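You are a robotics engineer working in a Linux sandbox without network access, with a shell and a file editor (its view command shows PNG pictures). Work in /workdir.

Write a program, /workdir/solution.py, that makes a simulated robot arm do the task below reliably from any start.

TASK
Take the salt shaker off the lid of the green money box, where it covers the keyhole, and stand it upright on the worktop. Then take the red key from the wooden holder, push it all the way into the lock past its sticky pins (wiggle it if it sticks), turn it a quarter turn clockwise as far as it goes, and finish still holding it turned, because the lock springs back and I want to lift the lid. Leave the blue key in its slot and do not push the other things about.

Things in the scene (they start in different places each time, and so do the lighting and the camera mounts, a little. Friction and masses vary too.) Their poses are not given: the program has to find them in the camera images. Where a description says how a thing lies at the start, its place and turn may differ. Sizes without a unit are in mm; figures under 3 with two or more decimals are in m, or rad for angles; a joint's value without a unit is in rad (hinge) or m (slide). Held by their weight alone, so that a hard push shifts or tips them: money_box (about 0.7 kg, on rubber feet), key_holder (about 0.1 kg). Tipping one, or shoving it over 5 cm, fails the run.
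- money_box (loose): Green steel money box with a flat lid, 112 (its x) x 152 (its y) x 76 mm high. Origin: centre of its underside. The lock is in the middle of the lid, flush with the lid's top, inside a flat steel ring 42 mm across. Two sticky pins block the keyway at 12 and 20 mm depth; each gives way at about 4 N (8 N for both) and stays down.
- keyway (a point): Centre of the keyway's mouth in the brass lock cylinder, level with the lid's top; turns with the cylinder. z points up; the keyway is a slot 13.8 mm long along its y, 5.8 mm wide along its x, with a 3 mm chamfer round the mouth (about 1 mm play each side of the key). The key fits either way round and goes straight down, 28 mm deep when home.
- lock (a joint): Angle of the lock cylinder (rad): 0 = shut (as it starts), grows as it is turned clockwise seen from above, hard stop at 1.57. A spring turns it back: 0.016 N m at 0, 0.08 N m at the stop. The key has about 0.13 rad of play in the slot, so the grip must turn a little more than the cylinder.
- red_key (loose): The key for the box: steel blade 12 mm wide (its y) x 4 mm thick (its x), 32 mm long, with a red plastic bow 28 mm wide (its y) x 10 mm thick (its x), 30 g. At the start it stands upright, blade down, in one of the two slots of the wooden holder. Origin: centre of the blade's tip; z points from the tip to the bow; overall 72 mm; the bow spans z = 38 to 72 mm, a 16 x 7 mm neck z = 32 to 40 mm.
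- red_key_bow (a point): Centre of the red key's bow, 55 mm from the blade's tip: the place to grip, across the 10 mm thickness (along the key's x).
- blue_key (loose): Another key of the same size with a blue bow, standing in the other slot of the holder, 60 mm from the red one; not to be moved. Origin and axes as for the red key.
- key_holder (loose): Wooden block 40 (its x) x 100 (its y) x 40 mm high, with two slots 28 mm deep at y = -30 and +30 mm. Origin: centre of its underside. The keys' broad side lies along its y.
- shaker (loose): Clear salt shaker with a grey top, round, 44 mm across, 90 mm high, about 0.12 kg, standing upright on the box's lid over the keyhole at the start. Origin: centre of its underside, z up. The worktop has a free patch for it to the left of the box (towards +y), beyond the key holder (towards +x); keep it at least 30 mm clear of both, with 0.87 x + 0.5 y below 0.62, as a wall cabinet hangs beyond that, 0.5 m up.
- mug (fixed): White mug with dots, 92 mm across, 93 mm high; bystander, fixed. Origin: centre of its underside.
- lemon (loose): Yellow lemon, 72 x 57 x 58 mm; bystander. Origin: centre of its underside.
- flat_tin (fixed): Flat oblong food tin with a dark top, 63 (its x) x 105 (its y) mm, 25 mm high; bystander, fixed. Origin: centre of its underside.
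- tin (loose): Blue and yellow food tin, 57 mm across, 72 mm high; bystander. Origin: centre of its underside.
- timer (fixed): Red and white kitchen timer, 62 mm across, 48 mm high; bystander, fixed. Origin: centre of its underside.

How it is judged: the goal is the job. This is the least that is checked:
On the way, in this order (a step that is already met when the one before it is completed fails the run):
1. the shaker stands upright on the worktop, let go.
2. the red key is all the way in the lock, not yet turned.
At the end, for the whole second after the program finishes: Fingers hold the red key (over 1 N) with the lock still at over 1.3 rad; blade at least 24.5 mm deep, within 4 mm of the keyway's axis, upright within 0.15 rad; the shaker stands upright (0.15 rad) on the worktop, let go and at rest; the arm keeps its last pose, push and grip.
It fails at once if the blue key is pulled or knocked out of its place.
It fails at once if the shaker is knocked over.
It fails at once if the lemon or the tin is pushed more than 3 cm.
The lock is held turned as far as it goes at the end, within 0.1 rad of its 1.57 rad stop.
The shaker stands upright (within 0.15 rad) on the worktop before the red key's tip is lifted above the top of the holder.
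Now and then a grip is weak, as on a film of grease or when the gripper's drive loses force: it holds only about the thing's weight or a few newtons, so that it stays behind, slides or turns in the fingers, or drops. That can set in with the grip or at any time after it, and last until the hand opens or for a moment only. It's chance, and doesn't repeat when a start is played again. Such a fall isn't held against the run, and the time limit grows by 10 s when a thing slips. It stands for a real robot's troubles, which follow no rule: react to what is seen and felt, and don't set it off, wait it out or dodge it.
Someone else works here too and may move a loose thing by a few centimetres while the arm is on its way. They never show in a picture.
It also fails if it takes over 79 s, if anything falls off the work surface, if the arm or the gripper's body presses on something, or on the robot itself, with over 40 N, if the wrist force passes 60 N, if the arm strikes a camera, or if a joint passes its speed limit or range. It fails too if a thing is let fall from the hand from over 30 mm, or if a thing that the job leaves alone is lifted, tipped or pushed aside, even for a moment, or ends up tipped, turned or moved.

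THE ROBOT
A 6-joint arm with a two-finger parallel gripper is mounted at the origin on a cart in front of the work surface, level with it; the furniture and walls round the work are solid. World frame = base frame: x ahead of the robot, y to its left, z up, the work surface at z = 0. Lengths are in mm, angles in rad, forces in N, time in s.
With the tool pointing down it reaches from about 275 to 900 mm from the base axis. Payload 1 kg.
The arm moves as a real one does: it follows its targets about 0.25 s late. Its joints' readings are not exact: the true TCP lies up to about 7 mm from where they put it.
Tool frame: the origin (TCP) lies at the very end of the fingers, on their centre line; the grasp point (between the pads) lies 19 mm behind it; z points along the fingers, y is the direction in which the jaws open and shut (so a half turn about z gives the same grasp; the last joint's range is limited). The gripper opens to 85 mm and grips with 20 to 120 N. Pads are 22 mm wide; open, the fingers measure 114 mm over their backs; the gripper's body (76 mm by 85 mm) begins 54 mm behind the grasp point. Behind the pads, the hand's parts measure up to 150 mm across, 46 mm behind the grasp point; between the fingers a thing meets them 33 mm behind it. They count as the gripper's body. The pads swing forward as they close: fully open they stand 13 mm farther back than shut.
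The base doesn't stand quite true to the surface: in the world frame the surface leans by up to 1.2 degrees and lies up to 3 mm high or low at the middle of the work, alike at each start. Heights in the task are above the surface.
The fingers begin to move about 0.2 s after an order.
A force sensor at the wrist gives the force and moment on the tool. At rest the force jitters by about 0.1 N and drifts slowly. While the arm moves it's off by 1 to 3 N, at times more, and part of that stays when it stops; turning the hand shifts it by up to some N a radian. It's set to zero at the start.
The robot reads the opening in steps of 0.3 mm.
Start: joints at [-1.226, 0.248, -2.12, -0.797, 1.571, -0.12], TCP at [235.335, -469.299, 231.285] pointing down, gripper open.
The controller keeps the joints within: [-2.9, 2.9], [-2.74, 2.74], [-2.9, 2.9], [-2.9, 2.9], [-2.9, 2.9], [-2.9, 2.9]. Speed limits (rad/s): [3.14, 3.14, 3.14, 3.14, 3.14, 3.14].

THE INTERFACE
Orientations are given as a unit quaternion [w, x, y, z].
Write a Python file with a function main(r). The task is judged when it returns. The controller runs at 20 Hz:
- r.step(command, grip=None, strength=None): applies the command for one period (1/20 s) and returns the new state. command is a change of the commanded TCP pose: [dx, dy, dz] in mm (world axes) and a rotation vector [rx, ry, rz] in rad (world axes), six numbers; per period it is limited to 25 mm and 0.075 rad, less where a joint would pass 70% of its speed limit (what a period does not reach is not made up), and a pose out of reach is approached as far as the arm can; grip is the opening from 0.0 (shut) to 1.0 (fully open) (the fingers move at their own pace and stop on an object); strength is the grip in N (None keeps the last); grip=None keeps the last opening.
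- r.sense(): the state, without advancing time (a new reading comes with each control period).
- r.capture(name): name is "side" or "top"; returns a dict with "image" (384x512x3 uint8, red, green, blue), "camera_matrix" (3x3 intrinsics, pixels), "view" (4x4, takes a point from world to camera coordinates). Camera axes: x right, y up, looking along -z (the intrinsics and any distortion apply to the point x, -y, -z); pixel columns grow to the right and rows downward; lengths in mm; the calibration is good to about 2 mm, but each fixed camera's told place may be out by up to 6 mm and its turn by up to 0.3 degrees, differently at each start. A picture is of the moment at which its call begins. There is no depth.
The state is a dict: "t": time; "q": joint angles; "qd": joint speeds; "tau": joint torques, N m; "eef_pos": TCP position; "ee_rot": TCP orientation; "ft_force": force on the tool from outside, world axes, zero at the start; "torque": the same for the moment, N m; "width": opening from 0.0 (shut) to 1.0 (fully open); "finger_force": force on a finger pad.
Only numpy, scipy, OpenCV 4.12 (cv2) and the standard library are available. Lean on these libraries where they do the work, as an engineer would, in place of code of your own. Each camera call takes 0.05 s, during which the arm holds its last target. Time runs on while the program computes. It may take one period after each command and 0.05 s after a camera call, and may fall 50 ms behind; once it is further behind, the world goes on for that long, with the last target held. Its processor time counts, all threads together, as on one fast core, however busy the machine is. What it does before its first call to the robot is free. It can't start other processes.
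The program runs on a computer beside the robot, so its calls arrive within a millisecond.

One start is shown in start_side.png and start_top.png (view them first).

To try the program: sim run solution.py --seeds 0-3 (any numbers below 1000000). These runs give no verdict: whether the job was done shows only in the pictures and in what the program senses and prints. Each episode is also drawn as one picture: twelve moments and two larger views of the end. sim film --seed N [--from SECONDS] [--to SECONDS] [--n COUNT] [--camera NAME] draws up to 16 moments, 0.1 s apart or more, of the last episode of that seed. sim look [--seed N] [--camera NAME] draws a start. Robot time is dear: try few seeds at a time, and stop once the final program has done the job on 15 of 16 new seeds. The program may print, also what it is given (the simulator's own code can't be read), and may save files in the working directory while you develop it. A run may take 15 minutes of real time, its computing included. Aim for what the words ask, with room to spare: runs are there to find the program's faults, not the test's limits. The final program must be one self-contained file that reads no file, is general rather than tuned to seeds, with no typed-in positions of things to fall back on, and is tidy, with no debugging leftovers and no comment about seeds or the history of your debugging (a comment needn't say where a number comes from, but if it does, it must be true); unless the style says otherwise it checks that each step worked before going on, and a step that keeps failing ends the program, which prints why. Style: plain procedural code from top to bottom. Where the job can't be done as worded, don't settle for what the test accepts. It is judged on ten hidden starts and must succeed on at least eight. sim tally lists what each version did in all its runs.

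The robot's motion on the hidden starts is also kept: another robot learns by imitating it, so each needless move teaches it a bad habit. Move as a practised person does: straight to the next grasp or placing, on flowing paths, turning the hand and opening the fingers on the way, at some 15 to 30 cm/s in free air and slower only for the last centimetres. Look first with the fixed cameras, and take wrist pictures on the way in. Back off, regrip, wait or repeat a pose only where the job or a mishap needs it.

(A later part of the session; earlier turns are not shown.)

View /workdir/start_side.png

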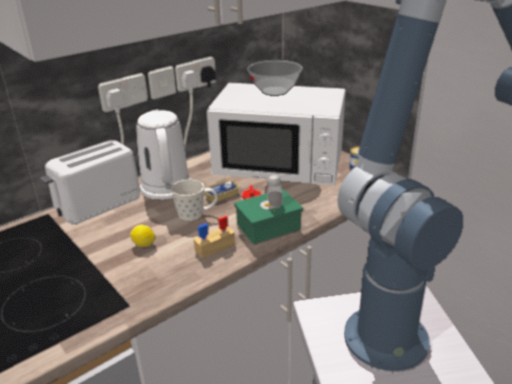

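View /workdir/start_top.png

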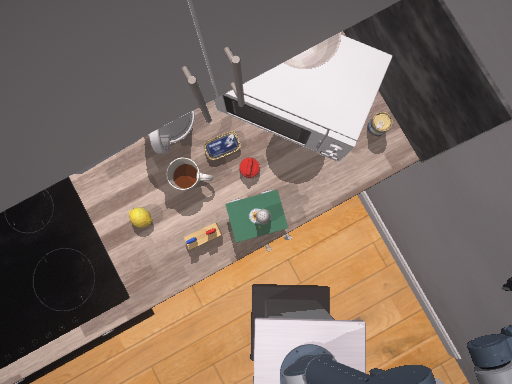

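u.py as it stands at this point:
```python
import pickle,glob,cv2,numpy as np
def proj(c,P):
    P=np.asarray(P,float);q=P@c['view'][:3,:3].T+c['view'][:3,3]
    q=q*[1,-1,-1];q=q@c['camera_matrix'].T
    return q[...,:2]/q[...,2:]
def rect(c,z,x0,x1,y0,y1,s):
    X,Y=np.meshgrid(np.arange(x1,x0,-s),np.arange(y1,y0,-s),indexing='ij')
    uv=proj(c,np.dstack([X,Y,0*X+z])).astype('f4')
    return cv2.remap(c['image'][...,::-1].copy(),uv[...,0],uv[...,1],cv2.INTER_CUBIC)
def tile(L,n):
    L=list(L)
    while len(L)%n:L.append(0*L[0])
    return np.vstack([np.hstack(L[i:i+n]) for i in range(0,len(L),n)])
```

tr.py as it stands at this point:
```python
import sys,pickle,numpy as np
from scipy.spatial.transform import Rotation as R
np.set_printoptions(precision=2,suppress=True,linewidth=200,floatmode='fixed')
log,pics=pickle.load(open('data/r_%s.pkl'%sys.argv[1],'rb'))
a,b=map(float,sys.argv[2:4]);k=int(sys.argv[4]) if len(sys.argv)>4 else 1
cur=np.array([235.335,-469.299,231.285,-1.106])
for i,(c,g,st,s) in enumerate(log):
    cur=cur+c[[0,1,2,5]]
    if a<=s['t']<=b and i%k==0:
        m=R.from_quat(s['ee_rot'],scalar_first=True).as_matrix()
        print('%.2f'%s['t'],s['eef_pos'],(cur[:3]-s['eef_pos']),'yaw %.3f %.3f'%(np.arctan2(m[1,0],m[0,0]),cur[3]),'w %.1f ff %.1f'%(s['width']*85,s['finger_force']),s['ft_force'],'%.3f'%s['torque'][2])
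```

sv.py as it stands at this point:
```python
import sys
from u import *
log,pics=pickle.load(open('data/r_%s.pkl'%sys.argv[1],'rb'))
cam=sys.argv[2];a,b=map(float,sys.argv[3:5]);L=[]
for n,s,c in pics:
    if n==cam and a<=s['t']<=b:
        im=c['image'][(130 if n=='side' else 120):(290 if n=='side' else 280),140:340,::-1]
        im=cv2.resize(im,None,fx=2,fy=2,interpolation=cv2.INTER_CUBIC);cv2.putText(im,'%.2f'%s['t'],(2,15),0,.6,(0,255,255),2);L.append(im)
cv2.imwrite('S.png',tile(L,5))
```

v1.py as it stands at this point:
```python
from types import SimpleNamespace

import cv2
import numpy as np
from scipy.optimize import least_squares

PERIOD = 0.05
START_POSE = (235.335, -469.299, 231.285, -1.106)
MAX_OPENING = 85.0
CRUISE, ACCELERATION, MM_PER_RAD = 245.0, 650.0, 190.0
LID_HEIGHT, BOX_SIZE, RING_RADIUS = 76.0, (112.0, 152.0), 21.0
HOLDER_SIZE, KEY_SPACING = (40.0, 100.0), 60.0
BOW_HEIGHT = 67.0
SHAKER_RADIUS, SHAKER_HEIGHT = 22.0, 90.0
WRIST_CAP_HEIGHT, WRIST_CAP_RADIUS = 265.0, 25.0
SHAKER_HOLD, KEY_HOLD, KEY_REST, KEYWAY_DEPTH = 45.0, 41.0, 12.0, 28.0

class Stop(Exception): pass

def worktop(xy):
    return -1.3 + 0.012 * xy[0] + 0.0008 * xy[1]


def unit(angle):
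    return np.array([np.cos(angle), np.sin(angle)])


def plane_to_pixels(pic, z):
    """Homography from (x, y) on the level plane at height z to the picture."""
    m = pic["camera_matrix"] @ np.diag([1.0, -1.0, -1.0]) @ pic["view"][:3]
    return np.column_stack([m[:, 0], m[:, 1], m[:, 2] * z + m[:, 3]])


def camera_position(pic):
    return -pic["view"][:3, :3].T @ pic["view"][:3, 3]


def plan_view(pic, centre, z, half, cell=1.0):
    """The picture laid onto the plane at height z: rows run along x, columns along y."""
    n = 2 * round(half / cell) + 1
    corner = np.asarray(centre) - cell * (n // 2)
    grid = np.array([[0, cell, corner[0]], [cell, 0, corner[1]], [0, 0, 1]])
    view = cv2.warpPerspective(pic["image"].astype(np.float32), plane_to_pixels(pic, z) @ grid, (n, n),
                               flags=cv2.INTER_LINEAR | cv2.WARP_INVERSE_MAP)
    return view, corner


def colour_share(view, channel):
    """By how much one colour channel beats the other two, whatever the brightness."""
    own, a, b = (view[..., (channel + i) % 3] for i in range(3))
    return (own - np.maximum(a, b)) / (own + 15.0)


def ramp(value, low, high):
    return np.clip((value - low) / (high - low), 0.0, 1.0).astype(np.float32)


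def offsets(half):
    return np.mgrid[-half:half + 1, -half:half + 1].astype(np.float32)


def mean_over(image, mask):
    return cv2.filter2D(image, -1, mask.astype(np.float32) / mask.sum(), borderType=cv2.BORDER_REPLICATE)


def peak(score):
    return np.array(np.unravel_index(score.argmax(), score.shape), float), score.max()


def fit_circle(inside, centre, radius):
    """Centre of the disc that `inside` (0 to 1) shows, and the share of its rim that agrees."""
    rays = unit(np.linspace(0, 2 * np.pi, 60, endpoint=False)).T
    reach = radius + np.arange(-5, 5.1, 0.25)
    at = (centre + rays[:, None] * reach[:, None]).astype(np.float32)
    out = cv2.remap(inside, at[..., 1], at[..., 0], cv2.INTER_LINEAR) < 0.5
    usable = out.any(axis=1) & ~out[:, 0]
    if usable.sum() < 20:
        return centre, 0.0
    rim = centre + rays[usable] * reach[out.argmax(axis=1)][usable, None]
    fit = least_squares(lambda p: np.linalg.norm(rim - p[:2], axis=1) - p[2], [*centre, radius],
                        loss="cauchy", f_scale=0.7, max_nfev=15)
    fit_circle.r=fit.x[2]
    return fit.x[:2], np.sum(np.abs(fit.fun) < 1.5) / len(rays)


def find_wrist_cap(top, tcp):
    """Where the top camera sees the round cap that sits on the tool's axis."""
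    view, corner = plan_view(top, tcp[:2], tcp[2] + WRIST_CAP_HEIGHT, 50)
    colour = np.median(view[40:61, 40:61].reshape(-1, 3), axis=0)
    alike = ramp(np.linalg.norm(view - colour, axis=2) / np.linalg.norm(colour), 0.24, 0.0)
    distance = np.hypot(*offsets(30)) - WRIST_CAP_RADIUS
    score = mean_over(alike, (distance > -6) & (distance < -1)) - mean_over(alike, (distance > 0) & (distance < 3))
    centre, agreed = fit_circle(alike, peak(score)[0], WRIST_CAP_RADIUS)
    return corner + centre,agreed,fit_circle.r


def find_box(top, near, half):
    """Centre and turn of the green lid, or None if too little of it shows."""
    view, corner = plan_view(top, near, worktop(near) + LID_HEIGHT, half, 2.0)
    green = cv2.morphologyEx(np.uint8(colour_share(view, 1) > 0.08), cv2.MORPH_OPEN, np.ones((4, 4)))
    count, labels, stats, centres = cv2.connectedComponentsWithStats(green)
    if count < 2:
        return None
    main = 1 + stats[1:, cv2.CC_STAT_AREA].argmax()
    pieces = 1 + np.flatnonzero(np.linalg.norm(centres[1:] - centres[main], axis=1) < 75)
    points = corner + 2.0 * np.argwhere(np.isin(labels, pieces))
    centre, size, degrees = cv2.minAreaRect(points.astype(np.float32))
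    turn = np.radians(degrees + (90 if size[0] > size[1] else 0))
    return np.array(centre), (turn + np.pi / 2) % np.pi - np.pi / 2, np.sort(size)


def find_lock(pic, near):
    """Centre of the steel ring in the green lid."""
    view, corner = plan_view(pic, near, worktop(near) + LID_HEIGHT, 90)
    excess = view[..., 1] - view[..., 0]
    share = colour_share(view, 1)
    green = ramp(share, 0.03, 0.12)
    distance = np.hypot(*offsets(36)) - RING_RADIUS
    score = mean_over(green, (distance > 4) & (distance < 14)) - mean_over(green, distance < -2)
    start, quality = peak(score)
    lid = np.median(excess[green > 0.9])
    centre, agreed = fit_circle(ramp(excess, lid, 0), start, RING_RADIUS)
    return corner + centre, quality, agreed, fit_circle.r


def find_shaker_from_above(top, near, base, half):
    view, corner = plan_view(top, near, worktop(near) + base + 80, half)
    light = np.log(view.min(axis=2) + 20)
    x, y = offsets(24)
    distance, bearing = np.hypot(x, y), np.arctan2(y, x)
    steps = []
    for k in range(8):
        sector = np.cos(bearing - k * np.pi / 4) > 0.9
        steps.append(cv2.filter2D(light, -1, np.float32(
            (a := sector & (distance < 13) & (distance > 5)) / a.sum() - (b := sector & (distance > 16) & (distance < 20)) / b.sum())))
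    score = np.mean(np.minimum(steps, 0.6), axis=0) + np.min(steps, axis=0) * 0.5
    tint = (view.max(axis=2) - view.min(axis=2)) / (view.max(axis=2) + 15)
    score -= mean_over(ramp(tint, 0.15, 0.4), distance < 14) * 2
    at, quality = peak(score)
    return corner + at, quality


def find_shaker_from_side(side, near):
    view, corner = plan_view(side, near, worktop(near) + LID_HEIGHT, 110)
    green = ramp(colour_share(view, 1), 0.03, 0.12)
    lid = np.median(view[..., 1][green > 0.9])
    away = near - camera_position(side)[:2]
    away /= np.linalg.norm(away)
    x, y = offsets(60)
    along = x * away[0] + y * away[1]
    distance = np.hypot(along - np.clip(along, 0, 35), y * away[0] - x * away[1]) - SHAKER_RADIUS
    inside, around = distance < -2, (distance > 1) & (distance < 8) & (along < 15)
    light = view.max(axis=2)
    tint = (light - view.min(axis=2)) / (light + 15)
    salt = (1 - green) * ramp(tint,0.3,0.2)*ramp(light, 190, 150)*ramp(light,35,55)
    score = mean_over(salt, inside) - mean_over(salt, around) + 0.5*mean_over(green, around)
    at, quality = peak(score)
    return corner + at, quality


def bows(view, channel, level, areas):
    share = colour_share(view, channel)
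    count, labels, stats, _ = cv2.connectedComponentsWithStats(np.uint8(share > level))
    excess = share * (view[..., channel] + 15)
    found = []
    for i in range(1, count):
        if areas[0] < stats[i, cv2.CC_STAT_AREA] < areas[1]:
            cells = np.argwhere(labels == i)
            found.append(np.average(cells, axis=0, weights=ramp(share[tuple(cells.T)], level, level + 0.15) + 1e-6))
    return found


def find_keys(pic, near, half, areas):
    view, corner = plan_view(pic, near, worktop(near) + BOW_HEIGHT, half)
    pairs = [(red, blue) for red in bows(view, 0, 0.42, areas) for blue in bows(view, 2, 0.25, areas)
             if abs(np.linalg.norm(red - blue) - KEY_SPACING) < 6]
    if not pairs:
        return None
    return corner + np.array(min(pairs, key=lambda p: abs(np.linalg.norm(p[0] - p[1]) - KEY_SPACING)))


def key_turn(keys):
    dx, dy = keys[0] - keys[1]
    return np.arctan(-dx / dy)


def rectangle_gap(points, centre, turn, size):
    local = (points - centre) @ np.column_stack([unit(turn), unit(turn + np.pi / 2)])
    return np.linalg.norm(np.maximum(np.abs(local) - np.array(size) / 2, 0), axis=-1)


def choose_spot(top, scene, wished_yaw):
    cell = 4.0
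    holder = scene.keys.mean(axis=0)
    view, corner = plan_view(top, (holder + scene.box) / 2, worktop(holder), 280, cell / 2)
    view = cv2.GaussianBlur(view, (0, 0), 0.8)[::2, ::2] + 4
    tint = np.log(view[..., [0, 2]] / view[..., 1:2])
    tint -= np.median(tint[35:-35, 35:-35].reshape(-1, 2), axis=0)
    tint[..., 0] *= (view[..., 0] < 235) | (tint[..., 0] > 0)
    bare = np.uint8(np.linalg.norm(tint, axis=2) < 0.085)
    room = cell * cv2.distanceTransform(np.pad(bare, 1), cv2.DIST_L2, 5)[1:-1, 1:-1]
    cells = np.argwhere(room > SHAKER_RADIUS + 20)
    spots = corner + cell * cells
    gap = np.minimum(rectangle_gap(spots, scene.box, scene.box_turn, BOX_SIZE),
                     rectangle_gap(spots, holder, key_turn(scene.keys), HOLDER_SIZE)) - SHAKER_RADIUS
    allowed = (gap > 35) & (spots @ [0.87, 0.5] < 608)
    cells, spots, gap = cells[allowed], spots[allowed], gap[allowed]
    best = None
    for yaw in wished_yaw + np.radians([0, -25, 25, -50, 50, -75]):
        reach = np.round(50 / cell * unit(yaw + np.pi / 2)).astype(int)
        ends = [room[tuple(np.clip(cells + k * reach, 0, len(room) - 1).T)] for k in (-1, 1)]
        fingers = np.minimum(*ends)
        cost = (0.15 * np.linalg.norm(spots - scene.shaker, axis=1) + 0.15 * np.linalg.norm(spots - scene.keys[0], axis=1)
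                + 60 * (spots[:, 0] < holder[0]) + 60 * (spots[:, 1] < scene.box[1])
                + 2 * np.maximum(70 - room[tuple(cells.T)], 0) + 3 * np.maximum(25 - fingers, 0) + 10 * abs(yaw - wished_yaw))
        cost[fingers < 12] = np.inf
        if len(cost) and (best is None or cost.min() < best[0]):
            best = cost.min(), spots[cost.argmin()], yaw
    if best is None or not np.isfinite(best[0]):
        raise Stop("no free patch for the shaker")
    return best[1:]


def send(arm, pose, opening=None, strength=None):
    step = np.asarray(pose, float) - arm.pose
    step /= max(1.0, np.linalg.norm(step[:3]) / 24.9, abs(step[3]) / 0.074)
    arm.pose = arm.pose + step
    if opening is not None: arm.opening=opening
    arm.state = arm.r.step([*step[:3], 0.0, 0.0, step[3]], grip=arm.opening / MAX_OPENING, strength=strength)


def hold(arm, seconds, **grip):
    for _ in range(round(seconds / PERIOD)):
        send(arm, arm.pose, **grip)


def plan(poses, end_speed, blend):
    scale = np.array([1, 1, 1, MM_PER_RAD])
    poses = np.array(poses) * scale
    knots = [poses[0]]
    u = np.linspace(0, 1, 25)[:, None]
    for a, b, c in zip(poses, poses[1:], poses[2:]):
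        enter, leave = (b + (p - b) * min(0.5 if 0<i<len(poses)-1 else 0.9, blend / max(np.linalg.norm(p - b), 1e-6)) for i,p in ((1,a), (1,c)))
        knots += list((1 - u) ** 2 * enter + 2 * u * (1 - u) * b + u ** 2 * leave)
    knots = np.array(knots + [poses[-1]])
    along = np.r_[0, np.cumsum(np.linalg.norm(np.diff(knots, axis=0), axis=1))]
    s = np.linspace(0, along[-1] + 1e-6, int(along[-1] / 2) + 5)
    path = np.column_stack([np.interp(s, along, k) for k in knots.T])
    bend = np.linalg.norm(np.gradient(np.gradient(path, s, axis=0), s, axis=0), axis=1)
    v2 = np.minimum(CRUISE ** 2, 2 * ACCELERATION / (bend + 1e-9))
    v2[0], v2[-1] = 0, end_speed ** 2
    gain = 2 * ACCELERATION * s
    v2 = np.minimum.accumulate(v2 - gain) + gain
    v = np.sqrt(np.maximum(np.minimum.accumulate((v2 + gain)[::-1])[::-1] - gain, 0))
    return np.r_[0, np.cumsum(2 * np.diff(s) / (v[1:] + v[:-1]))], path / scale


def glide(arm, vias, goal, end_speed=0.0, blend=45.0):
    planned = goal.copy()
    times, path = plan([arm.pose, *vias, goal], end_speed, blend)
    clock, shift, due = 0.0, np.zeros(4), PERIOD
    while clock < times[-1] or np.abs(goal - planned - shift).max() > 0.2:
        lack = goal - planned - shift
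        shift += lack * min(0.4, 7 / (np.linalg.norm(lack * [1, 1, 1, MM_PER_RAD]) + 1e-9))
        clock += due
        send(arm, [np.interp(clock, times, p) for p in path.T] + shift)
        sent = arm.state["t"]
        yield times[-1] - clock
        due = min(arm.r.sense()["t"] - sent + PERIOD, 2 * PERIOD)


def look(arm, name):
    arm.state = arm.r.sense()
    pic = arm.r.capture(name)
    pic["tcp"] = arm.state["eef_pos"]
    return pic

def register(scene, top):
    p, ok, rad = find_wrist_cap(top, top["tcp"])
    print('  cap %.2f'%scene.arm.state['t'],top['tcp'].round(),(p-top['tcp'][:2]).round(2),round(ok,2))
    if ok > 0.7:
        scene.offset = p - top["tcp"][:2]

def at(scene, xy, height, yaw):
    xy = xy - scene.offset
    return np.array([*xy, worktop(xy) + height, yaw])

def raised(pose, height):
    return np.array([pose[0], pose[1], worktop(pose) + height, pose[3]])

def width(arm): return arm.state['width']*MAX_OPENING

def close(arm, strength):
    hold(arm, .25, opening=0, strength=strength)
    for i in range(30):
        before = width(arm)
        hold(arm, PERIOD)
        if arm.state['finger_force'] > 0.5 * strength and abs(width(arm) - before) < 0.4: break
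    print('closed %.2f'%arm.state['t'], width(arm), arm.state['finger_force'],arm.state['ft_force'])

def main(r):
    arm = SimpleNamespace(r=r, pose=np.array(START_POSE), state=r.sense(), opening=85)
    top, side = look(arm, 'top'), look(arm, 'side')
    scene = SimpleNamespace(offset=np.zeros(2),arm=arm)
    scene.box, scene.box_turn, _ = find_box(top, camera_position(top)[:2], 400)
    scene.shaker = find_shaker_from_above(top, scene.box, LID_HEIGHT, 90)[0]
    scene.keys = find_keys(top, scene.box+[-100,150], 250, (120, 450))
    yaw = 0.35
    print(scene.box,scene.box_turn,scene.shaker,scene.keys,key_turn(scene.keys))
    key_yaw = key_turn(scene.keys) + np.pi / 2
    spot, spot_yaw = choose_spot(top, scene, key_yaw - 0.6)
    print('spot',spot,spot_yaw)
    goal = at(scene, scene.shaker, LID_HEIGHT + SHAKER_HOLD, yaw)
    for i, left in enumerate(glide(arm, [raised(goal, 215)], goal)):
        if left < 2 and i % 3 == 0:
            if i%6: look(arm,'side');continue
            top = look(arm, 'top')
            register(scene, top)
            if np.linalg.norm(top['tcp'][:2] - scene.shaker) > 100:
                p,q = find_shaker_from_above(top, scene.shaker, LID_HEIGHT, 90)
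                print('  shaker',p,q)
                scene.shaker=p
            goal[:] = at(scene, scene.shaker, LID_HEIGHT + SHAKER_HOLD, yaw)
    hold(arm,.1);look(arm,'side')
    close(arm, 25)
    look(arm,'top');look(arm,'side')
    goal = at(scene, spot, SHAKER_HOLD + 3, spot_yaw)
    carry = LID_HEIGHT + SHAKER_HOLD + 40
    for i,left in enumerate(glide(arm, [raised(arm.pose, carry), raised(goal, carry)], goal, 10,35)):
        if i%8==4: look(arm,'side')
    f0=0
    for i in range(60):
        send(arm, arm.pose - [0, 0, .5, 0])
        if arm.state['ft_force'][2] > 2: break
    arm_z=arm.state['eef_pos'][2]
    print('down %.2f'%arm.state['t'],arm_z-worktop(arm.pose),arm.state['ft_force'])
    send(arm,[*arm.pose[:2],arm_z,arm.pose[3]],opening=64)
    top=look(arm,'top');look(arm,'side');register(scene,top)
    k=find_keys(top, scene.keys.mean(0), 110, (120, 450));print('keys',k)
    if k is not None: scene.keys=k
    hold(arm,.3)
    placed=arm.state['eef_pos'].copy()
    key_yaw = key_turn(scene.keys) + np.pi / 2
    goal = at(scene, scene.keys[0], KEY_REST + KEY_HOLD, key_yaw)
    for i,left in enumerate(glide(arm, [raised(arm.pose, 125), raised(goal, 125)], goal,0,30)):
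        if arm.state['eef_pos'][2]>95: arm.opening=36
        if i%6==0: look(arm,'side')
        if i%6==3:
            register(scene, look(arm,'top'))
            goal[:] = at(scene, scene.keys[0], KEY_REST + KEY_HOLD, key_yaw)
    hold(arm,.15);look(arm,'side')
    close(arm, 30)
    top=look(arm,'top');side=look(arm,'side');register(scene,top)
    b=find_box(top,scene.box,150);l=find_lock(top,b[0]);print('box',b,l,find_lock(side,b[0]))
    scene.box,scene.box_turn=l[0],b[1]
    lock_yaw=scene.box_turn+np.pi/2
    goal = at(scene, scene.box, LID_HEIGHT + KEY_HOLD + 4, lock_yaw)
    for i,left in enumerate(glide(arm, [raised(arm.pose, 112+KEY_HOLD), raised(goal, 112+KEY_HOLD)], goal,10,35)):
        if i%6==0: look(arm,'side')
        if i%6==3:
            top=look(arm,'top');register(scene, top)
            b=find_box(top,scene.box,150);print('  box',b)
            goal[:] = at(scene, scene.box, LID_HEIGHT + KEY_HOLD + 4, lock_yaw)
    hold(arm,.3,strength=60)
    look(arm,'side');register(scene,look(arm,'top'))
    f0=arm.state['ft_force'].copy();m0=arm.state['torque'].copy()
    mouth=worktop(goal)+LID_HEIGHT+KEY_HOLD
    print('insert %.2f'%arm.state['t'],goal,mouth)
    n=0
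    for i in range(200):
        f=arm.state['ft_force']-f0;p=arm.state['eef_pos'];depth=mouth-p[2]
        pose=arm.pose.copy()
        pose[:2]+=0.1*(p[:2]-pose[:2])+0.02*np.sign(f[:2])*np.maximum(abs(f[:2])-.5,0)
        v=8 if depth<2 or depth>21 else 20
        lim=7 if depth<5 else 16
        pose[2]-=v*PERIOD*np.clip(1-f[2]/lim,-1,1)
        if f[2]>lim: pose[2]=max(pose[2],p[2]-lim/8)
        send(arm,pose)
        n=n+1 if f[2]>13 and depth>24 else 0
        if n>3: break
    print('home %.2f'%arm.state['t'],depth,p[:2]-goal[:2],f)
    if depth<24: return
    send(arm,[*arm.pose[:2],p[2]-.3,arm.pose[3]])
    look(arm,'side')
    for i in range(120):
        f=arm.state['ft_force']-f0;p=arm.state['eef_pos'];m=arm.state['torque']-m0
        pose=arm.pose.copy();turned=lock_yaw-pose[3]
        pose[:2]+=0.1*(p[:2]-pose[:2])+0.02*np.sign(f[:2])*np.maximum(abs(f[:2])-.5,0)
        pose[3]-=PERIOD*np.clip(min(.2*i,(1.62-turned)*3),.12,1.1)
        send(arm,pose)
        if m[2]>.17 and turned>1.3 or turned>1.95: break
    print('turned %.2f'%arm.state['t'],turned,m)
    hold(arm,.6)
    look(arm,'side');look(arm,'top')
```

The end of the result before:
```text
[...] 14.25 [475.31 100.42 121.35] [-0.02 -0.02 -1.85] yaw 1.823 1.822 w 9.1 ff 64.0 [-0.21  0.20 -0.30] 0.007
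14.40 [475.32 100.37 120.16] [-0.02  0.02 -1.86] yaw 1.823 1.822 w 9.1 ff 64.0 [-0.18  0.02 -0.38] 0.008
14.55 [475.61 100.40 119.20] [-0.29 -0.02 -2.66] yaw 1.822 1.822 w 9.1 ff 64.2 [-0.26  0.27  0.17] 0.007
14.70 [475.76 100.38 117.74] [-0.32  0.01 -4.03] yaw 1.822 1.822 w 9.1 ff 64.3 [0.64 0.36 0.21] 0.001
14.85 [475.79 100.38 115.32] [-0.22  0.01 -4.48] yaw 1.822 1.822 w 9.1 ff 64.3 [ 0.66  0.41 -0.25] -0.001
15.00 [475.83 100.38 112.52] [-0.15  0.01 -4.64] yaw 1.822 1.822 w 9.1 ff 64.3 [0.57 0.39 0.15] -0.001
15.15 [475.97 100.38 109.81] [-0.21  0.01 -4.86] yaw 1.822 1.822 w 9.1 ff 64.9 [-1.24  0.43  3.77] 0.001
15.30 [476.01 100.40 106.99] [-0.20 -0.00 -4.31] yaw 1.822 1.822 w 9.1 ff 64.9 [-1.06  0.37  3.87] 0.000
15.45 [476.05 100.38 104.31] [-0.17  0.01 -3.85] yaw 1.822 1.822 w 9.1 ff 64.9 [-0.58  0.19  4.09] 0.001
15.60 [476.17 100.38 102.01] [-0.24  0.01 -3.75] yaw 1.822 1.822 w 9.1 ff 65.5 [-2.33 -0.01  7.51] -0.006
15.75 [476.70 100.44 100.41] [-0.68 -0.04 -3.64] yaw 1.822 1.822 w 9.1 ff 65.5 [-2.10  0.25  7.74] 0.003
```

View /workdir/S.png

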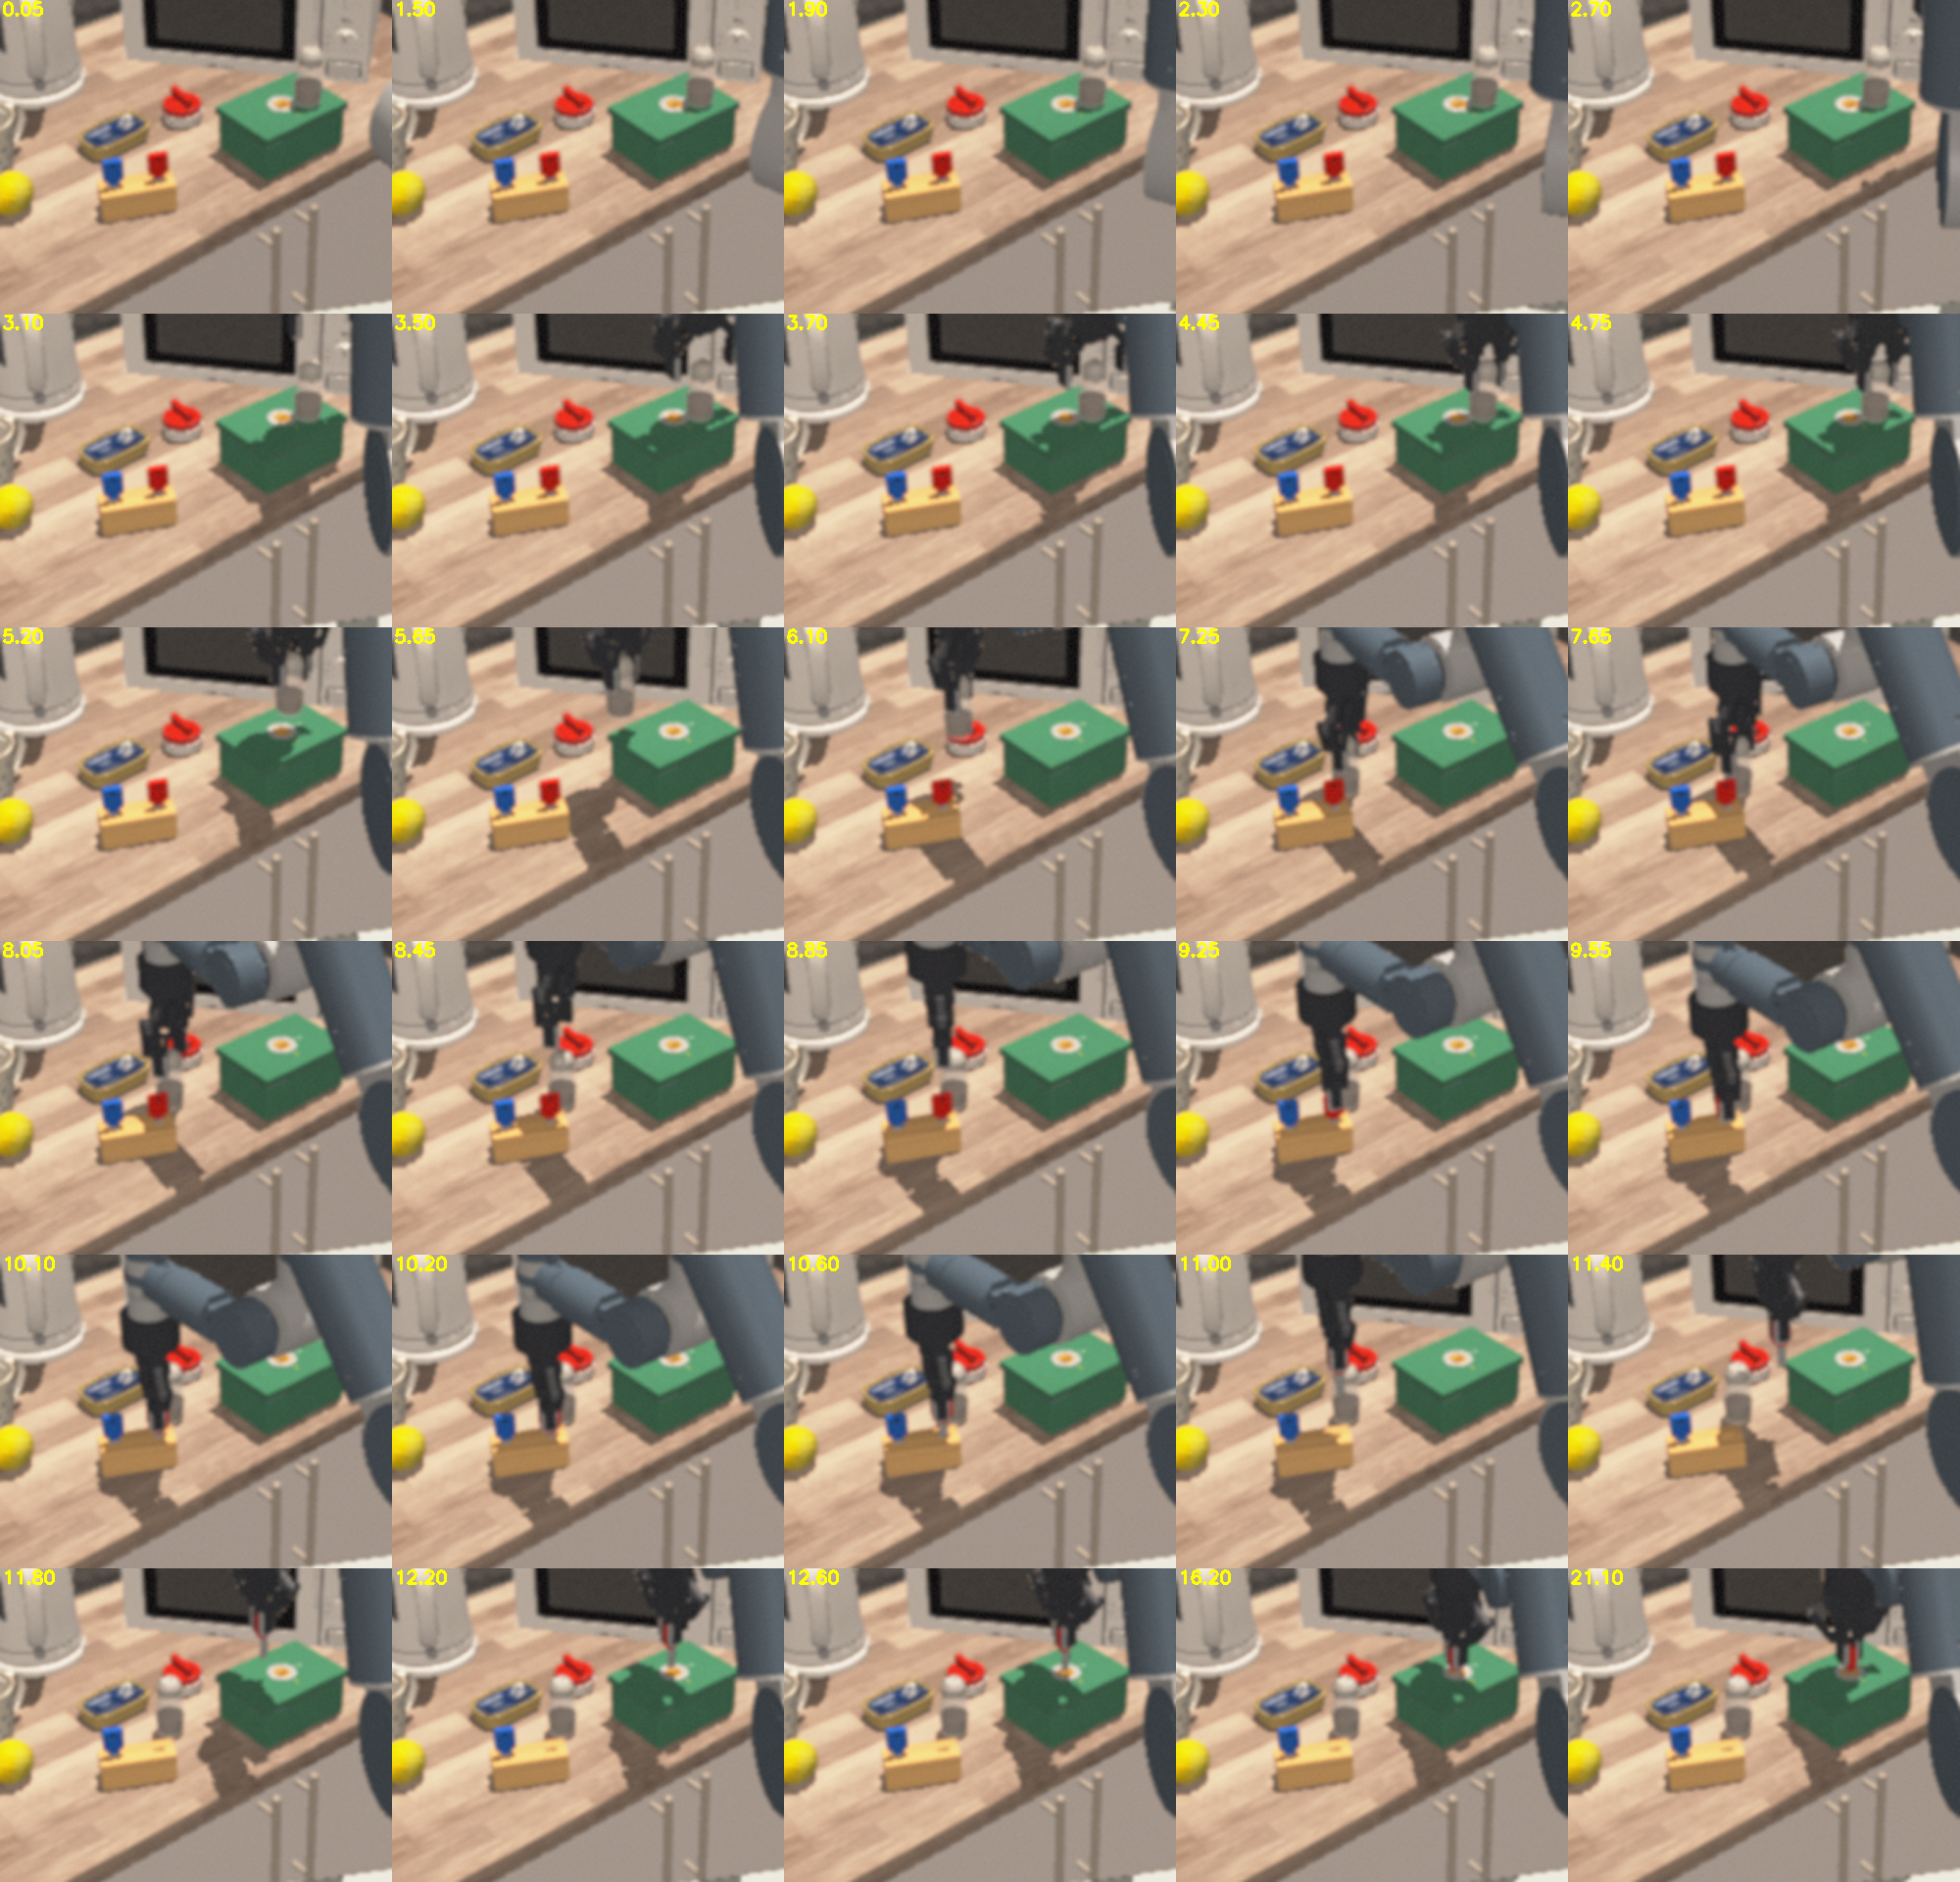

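```bash
cd /workdir; cat > an.py <<'E'
import sys
from u import *
from v1 import *
np.set_printoptions(precision=2,suppress=True,linewidth=200)
for name in sys.argv[1:]:
    log,pics=pickle.load(open('data/r_%s.pkl'%name,'rb'))
    tops=[(s,c) for n,s,c in pics if n=='top']
    c0=tops[0][1];c1=tops[-1][1]
    b0=find_box(c0,camera_position(c0)[:2],400);b1=find_box(c1,b0[0],150)
    k0=find_keys(c0,b0[0]+[-100,150],250,(120,450))
    v,co=plan_view(c1,k0[1],worktop(k0[1])+67,50);bl=[co+b for b in bows(v,2,.25,(120,450))]
    rel=[(s,c) for s,c in tops if s['eef_pos'][2]<53 and s['t']<9.5]
    s,c=rel[0];tcp=s['eef_pos'];cap=find_wrist_cap(c,tcp)[0]
    from scipy.spatial.transform import Rotation as R
    jaw=R.from_quat(s['ee_rot'],scalar_first=True).as_matrix()[:2,1]
    p,q=find_shaker_from_above(c1,cap,0,45)
    print(name,'box',b1[0]-b0[0],round(b1[1]-b0[1],3),b1[2],'blue',bl[0]-k0[1] if bl else None,'shaker-cap',p-cap,q,'jaw',jaw,(p-cap)@jaw)
E
python3 an.py 5458 8053 3230
python3 - <<'E'
s=open('v1.py').read()
s=s.replace("np.ones((4, 4))","np.ones((3, 3))")
s=s.replace("np.clip(min(.2*i,(1.62-turned)*3),.12,1.1)","np.clip(min(.2*i,(1.8-turned)*4),.25,1.1)").replace("m[2]>.17","m[2]>.12")
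s=s.replace("0.1*(p[:2]-pose[:2])+0.02*","0.03*")
s=s.replace("scene.offset = p - top[\"tcp\"][:2]","scene.offset = p - top[\"tcp\"][:2]-[1.3,0.2]")
s=s.replace("    print('  cap","    if 0:print('  cap").replace(";print('  box',b)","").replace("print('  shaker',p,q)","np.linalg.norm(p-scene.shaker)>2.5 and print('  shaker',arm.state['t'],p,q)")
open('v1.py','w').write(s)
E
cat v1.py wrap.txt > dev.py; sim run dev.py --seeds 3-10 | sed 's/np.float[0-9]*//g;s/array//g' | sed -E 's/([0-9]\.[0-9]{2})[0-9]+/\1/g'
```

```text
5458 box [-0.27  0.29] -0.001 [115.35 153.17] blue [-0.76 -0.16] shaker-cap [-3.  0.] 0.5037012 jaw [ 0.93 -0.37] -2.7869062735416015
8053 box [-0.38  0.3 ] -0.004 [112.45 152.74] blue [-0.73 -0.19] shaker-cap [-4.  1.] 0.5421508 jaw [ 0.87 -0.5 ] -3.965496128669649
3230 box [0.14 0.11] 0.002 [113.   153.35] blue [-0.64 -0.35] shaker-cap [-2.  0.] 0.6045959 jaw [ 0.98 -0.2 ] -1.9579441699317002
seed 3: ran (21.0 s)
  peaks (forces smoothed over 0.04 s; joint_speed as a share of its limit): {'wrist_N': 14.9, 'joint_speed': 0.35}
  printed:
    [453.68 178.48] 0.54 [469.68 149.48] [[521.66 311.51]
     [477.09 351.99]] 0.83
    spot [560.53 239.12] 1.36
    closed 4.65 34.94 24.90 [0.14 0.18 0.47]
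    down 7.35 45.04 [-1.93  0.05  2.65]
    keys [[521.52 311.27]
     [477.00 351.72]]
    closed 10.45 9.33 34.37 [-0.94 -0.46  0.62]
    box (([455.15, 175.99]), (0.54), ([112.38, 147.96])) (([453.73, 178.52]), (0.86), (0.88), (21.76)) (([455.22, 181.47]), (0.99), (0.76), (22.14))
    insert 12.60 [456.35 179.61 125.31   2.11] 121.31
    home 16.45 27.55 [1.41 0.31] [-3.25 -1.06 14.78]
    turned 19.00 1.87 [ 0.21 -0.47  0.13]
    LOG data/r_1404
seed 4: ran (21.2 s)
  peaks (forces smoothed over 0.04 s; joint_speed as a share of its limit): {'wrist_N': 14.87, 'joint_speed': 0.35}
  printed:
    [548.75 188.75] 0.24 [553.75 188.75] [[384.10 313.65  ]
     [369.91 371.88]] 0.23
    spot [410.88 225.76] 1.20
    closed 4.85 34.94 24.95 [ 1.09 -0.19  1.07]
    down 7.50 45.06 [-0.30  0.28  3.66]
    keys [[384.09 313.76]
     [369.90 372.00]]
    closed 10.30 9.33 34.32 [0.32 0.15  0.88]
    box (([548.61, 188.89]), (0.24), ([113.81, 151.63 ])) (([549.43, 189.04]), (0.99), (1.0), (21.27)) (([485.61, 175.89]), (0.56), 0.0, (21.27))
    insert 12.50 [557.97 185.07 126.54   1.81 ] 122.54
    home 16.65 27.49 [ 1.86 -0.24] [-3.09   -1.53 14.50]
    turned 19.20 1.87 [-0.19 -0.43  0.14]
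    LOG data/r_6757
seed 5: ran (21.15 s)
  peaks (forces smoothed over 0.04 s; joint_speed as a share of its limit): {'wrist_N': 16.19, 'joint_speed': 0.35}
  printed:
    [520.26  71.30] 0.50 [532.26  46.30] [[454.65 351.49]
     [410.33 392.40]] 0.82
    spot [440.38 201.62] 1.79
    closed 4.35 34.94 24.77 [ 0.31 -0.62  0.38 ]
    down 7.35 45.94 [-1.07 -0.35  2.22  ]
    keys [[454.65 351.46]
     [410.30 392.39 ]]
    closed 10.25 9.33 33.81 [ 0.31 -1.07  1.52]
    box (([520.26,  71.30]), (0.50), ([113.03, 153.51])) (([520.30,  70.50]), (0.99), (1.0), (21.11)) (([521.22,  71.41 ]), (0.99), (0.88), (23.58))
    insert 12.85 [523.47  67.64 126.03   2.07] 122.03
    home 16.60 27.15 [ 1.52 -0.15] [-4.20 -0.80 15.26]
    turned 19.15 1.87 [-0.35 -0.42  0.13]
    LOG data/r_2815
seed 6: ran (21.45 s)
  peaks (forces smoothed over 0.04 s; joint_speed as a share of its limit): {'wrist_N': 16.69, 'joint_speed': 0.35}
  printed:
    [491.41 173.90] 0.23 [480.41 191.90] [[373.90 435.12 ]
     [379.80 375.05]] 0.09
    spot [454.13 317.49] 1.50
    closed 4.90 35.21 24.75 [-0.42  0.24   0.06]
    down 7.70 45.87 [-2.67 -1.31  6.08 ]
    keys [[373.92 435.06 ]
     [379.80 375.03]]
    closed 10.50 9.33 34.13 [-0.77 -0.84  1.06]
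    box (([491.41, 173.90]), (0.24), ([113.50, 152.31])) (([491.71, 173.90]), (0.99), (1.0), (21.20)) (([498.76, 176.60]), (0.98), (0.85), (23.75))
    insert 13.10 [494.93 172.69 125.77   1.81] 121.77
    home 16.90 27.58 [0.84 0.16] [-5.15 -1.24 15.81]
    turned 19.45 1.87 [ 0.19 -0.61  0.13]
    LOG data/r_3012
seed 7: ran (22.35 s)
  peaks (forces smoothed over 0.04 s; joint_speed as a share of its limit): {'wrist_N': 17.04, 'joint_speed': 0.35}
  printed:
    [448.56 209.71] 0.33 [435.56 238.71] [[366.06   411.42]
     [351.26 469.71]] 0.24
    spot [359.61 329.14] 1.21
    closed 4.85 35.21 25.00 [-0.16  0.16  1.28]
    down 7.45 45.15 [-2.56 -0.94   5.49]
    keys [[366.06 411.37]
     [351.26 469.68]]
    closed 10.30 9.33 33.92 [-0.67 -0.27  0.90]
    box (([448.33, 209.82]), (0.33), ([112.96, 152.22])) (([448.38, 209.82]), (0.99), (1.0), (21.53)) (([443.51, 215.23]), (0.99), (1.0), (23.14))
    insert 12.55 [451.83 207.93 125.28   1.90 ] 121.28
    home 17.80 27.73 [-0.14 -0.70] [-4.68 -2.52 16.24]
    turned 20.35 1.87 [-0.02 -0.24  0.12]
    LOG data/r_6472
seed 8: ran (20.75 s)
  peaks (forces smoothed over 0.04 s; joint_speed as a share of its limit): {'wrist_N': 17.09, 'joint_speed': 0.36}
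  printed:
    [502.69  84.14] 0.67 [511.69  85.14] [[397.65 221.23]
     [393.19 281.54]] 0.07
    spot [521.06 235.76] 1.04
    closed 4.40 35.21 24.88 [1.36 0.18 1.53]
    down 6.95 45.31 [-0.06    1.16   3.97]
    keys None
    closed 10.20 9.33 34.09 [1.05 1.08 0.34]
    box (([502.47,  84.21]), (0.66), ([112.90, 153.80])) (([502.75,  83.66]), (0.99), (1.0), (21.25)) (([501.17,  86.75]), (0.56), (0.33), (22.87))
    insert 12.40 [506.12  82.71 125.83   2.24] 121.83
    home 16.15 27.54 [ 0.92 -0.04 ] [-5.63 -0.36 16.25]
    turned 18.75 1.88 [-0.20 -0.33  0.15]
    LOG data/r_4061
seed 9: ran (21.05 s)
  peaks (forces smoothed over 0.04 s; joint_speed as a share of its limit): {'wrist_N': 16.79, 'joint_speed': 0.35}
  printed:
    [503.09 167.23] 0.66 [520.09 145.23] [[492.61 406.91]
     [489.43 346.74]] -0.05
    spot [409.06  292.03] 0.91
    closed 4.65 34.67 24.95 [0.05 0.26 0.93]
    down 7.25 45.24 [-2.22   0.28  4.04]
    keys [[492.52 406.65]
     [489.34 346.60]]
    closed 10.15 9.33 33.69 [-1.16 -0.09  0.85]
    box (([503.03, 167.09]), (0.66), ([113.53 , 153.39])) (([503.50, 167.31]), (0.99), (1.0), (21.25)) (([479.29, 175.87]), (0.99), (1.0), (22.94))
    insert 12.70 [500.08 161.56 125.83   2.23 ] 121.83
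    home 16.50 27.42 [ 0.95 -0.00] [-5.42 -1.26 15.98]
    turned 19.05 1.87 [-0.03 -0.51  0.14]
    LOG data/r_3447
seed 10: ran (21.3 s)
  peaks (forces smoothed over 0.04 s; joint_speed as a share of its limit): {'wrist_N': 16.54, 'joint_speed': 0.35}
  printed:
    [509.09 100.31 ] 0.28 [529.09  77.31 ] [[391.65 325.50]
     [358.89 376.26]] 0.57
    spot [438.18 241.60] 1.54
    closed 4.40 35.21 24.78 [ 0.10 -0.29  2.36]
    down 7.35 45.22 [-1.86 -0.69  6.33]
    keys [[391.67 325.52]
     [358.91 376.24]]
    closed 10.20 9.33 33.69 [ 0.00 -0.28  1.13]
    box (([508.76, 100.41]), (0.29), ([112.44, 152.10])) (([508.81,  99.92]), (0.99), (1.0), (21.30)) (([500.16, 107.16]), (0.92), (0.7), (22.20))
    insert 12.65 [511.85   96.68 125.91   1.86] 121.91
    home 16.75 27.46 [ 0.57 -0.73] [-5.21 -1.33 15.78]
    turned 19.30 1.87 [-0.53 -0.45  0.13]
    LOG data/r_8327
seed 3 drawn, picture: /workdir/pics/film_25_3.png
seed 4 drawn, picture: /workdir/pics/film_25_4.png
seed 5 drawn, picture: /workdir/pics/film_25_5.png
seed 6 drawn, picture: /workdir/pics/film_25_6.png
seed 7 drawn, picture: /workdir/pics/film_25_7.png
seed 8 drawn, picture: /workdir/pics/film_25_8.png
seed 9 drawn, picture: /workdir/pics/film_25_9.png
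seed 10 drawn, picture: /workdir/pics/film_25_10.png
8 run
```

```bash
cd /workdir; python3 an.py 1404 6757 2815 3012 6472 4061 3447 8327; python3 tr.py 6472 12.4 18 3; cat > an2.py <<'E'
import sys,pickle,numpy as np
from v1 import worktop
np.set_printoptions(precision=2,suppress=True,linewidth=200)
for name in sys.argv[1:]:
    log,pics=pickle.load(open('data/r_%s.pkl'%name,'rb'))
    S=[s for c,g,st,s in log];i0=[i for i,(c,g,st,s) in enumerate(log) if st==60][-1]
    S=S[i0:];d=np.array([worktop(s['eef_pos'])+117-s['eef_pos'][2] for s in S]);P=np.array([s['eef_pos'] for s in S]);F=np.array([s['ft_force'] for s in S])
    a=(d>-3.5)&(d<-.5);b=(d>5)&(d<10)
    print(name,P[b].mean(0)[:2]-P[a].mean(0)[:2],F[b].mean(0)-F[a].mean(0),'pin',d[np.argmax((F[:,2]-F[a,2].mean()>2.5)&(d>6))], 'max mouth',F[d<6,2].max())
E
python3 an2.py 1404 6757 2815 3012 6472 4061 3447 8327
```

```text
1404 box [ 0.02 -0.19] -0.002 [112.37 153.35] blue [-0.7 -1. ] shaker-cap [-5. -1.] 0.6484632 jaw [ 0.98 -0.2 ] -4.696284150803353
6757 box [-0.27  0.11] -0.004 [113.54 151.63] blue [-0.83  0.19] shaker-cap [-2. -2.] 0.6807422 jaw [ 0.94 -0.35] -1.1652789340964786
2815 box [-0.6   0.22] -0.004 [112.69 153.99] blue [-0.03 -0.04] shaker-cap [-3.  4.] 0.83250654 jaw [0.97 0.22] -2.029727914494858
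3012 box [-0.22 -0.1 ] 0.002 [113.33 152.57] blue [-0.31  0.03] shaker-cap [-2. -1.] 0.53633595 jaw [ 1.   -0.07] -1.9302546716316915
6472 box [-0.23  0.11] -0.001 [112.96 152.23] blue [-0.18 -0.18] shaker-cap [ 0. -3.] 0.66570985 jaw [ 0.94 -0.34] 1.0323976998744226
4061 box [-0.44  0.29] -0.002 [112.86 153.84] blue [-0.7  -0.28] shaker-cap [-4.  0.] 0.72378016 jaw [ 0.86 -0.5 ] -3.4597435777710555
3447 box [-0.07 -0.14] -0.001 [113.54 153.39] blue [-0.28 -0.25] shaker-cap [-5. -4.] 0.62926126 jaw [ 0.79 -0.61] -1.5460695520823466
8327 box [-1.93  0.19] -0.003 [111.76 152.  ] blue [-0.14  0.1 ] shaker-cap [-1.  0.] 0.6599968 jaw [ 1.   -0.03] -0.9996346604523271
12.50 [452.04 209.60 127.79] [-0.04 -1.59 -2.50] yaw 1.910 1.909 w 9.1 ff 64.1 [-1.13 -0.34 -0.25] 0.007
12.75 [452.19 208.47 125.87] [-0.19 -0.46 -1.75] yaw 1.909 1.909 w 9.1 ff 64.1 [-0.53  0.00 -0.12] 0.003
12.90 [452.10 208.24 124.84] [-0.10 -0.23 -1.86] yaw 1.909 1.909 w 9.1 ff 64.1 [-0.57  0.12 -0.02] 0.001
13.05 [452.04 208.14 123.65] [-0.04 -0.13 -1.81] yaw 1.909 1.909 w 9.1 ff 64.1 [-0.66 -0.08 -0.19] 0.009
13.20 [452.01 208.11 122.48] [-0.01 -0.10 -1.78] yaw 1.909 1.909 w 9.1 ff 64.1 [-0.57 -0.28 -0.19] 0.002
13.35 [452.00 208.10 121.33] [-0.00 -0.09 -1.78] yaw 1.909 1.909 w 9.1 ff 64.1 [-0.42 -0.45 -0.04] 0.008
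13.50 [452.00 208.10 120.19] [ 0.00 -0.09 -1.77] yaw 1.909 1.909 w 9.1 ff 64.1 [-0.53 -0.21 -0.10] 0.002
13.65 [452.05 208.04 119.20] [-0.05 -0.03 -1.89] yaw 1.909 1.909 w 9.1 ff 64.7 [-2.07 -1.16  2.40] 0.007
13.80 [452.40 208.13 118.83] [-0.56 -0.19 -0.78] yaw 1.909 1.909 w 9.1 ff 65.9 [-5.99 -2.48 10.49] 0.008
13.95 [452.47 208.15 118.76] [-1.12 -0.38  1.46] yaw 1.909 1.909 w 9.1 ff 66.1 [-6.93 -2.81 12.16] 0.023
14.10 [452.30 208.09 118.93] [-1.42 -0.49  3.53] yaw 1.909 1.909 w 9.1 ff 65.4 [-4.26 -1.87  6.40] 0.017
14.25 [451.38 207.90 119.77] [-0.61 -0.34  1.74] yaw 1.909 1.909 w 9.1 ff 64.3 [-1.01 -0.68 -0.25] 0.009
14.40 [451.02 207.81 120.80] [-0.25 -0.25 -0.45] yaw 1.909 1.909 w 9.1 ff 64.3 [-0.63 -0.38 -0.16] 0.014
14.55 [450.67 207.62 120.62] [ 0.09 -0.06 -1.44] yaw 1.909 1.909 w 9.1 ff 64.3 [-0.68 -0.38 -0.32] 0.010
14.70 [450.38 207.53 120.44] [ 0.38  0.03 -2.45] yaw 1.909 1.909 w 9.1 ff 64.3 [-0.79 -0.45 -0.33] 0.019
14.85 [450.75 207.52 119.47] [ 0.01  0.04 -2.64] yaw 1.909 1.909 w 9.1 ff 64.3 [-0.42 -0.50 -0.15] 0.010
15.00 [450.88 207.16 117.81] [-0.12  0.39 -3.15] yaw 1.908 1.909 w 9.1 ff 64.4 [-0.51 -0.97 -0.34] 0.013
15.15 [450.95 207.15 115.85] [-0.19  0.39 -4.00] yaw 1.908 1.909 w 9.1 ff 64.4 [-0.24 -0.71 -0.22] 0.014
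15.30 [450.92 207.12 113.22] [-0.14  0.41 -4.33] yaw 1.908 1.909 w 9.1 ff 64.4 [-0.10 -1.16  0.16] 0.013
15.45 [450.94 207.11 110.41] [-0.16  0.39 -4.42] yaw 1.908 1.909 w 9.1 ff 64.4 [-0.44 -0.57 -0.39] 0.002
15.60 [451.59 207.33 108.31] [-0.85  0.13 -4.77] yaw 1.908 1.909 w 9.1 ff 65.0 [-2.11 -1.49  4.16] 0.000
15.75 [451.55 207.32 105.55] [-0.84  0.07 -4.15] yaw 1.908 1.909 w 9.1 ff 65.0 [-0.78 -1.77  3.92] -0.001
15.90 [451.49 207.31 103.17] [-0.79  0.02 -3.93] yaw 1.908 1.909 w 9.1 ff 65.0 [-0.41 -1.15  4.09] 0.006
16.05 [451.56 207.34 101.37] [-0.88 -0.07 -4.00] yaw 1.909 1.909 w 9.1 ff 65.6 [-2.58 -2.51  8.74] 0.009
16.20 [451.57 207.32  99.39] [-0.97 -0.18 -3.08] yaw 1.909 1.909 w 9.1 ff 65.6 [-1.96 -2.23  7.96] -0.001
16.35 [451.56 207.31  98.01] [-1.03 -0.30 -2.27] yaw 1.909 1.909 w 9.1 ff 65.6 [-1.97 -2.36  7.65] 0.009
16.50 [451.55 207.31  97.21] [-1.06 -0.44 -2.03] yaw 1.909 1.909 w 9.1 ff 65.6 [-1.67 -2.19  8.24] 0.001
16.65 [451.54 207.30  96.61] [-1.08 -0.55 -1.99] yaw 1.909 1.909 w 9.1 ff 65.6 [-1.62 -2.06  8.22] 0.012
16.80 [451.53 207.30  96.08] [-1.09 -0.67 -2.02] yaw 1.909 1.909 w 9.1 ff 65.6 [-1.38 -2.15  8.11] -0.004
16.95 [451.54 207.26  95.54] [-1.11 -0.75 -2.04] yaw 1.909 1.909 w 9.1 ff 65.6 [-1.59 -1.75  8.06] -0.001
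17.10 [451.54 207.24  95.00] [-1.12 -0.83 -2.07] yaw 1.909 1.909 w 9.1 ff 65.6 [-1.36 -1.78  7.84] 0.007
17.25 [451.54 207.22  94.46] [-1.14 -0.90 -2.10] yaw 1.909 1.909 w 9.1 ff 65.6 [-1.35 -1.69  7.98] 0.013
17.40 [451.54 207.20  93.90] [-1.13 -0.95 -2.10] yaw 1.909 1.909 w 9.1 ff 65.6 [-1.54 -1.62  7.92] 0.000
17.55 [451.61 207.20  93.66] [-1.27 -1.05 -2.36] yaw 1.909 1.909 w 9.1 ff 66.2 [-3.46 -2.11 11.69] 0.005
17.70 [451.68 207.22  93.57] [-1.58 -1.21 -2.46] yaw 1.910 1.909 w 9.1 ff 66.7 [-5.27 -2.74 15.05] -0.002
17.85 [451.68 207.21  93.54] [-1.83 -1.32 -0.29] yaw 1.910 1.909 w 9.1 ff 66.8 [-5.58 -2.68 15.83] 0.005
1404 [0.28 0.2 ] [0.67 0.77 0.46] pin 11.57041768667456 max mouth 0.020913980696578183
6757 [-0.23 -0.62] [ 0.55 -0.8   0.09] pin 11.386908913342765 max mouth 0.4567472898838756
2815 [ 0.18 -0.35] [ 0.83 -1.09  0.29] pin 11.071744138436117 max mouth 0.3303430415183407
3012 [-0.01 -0.03] [-0.08  0.15  0.2 ] pin 11.370717690106119 max mouth 0.08696627282428371
6472 [-1.1  -1.01] [ 0.36 -0.95  0.03] pin 11.520525694698904 max mouth 12.464659536351425
4061 [-0.28 -0.04] [-0.08  0.32  0.16] pin 11.305234528148432 max mouth 0.11631784534747686
3447 [-0.04 -0.03] [0.09 0.35 0.01] pin 11.131810902664839 max mouth -0.11158935755447892
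8327 [ 0.14 -0.55] [ 0.59 -1.81  0.22] pin 11.315026968581705 max mouth 1.1476777122535486
```

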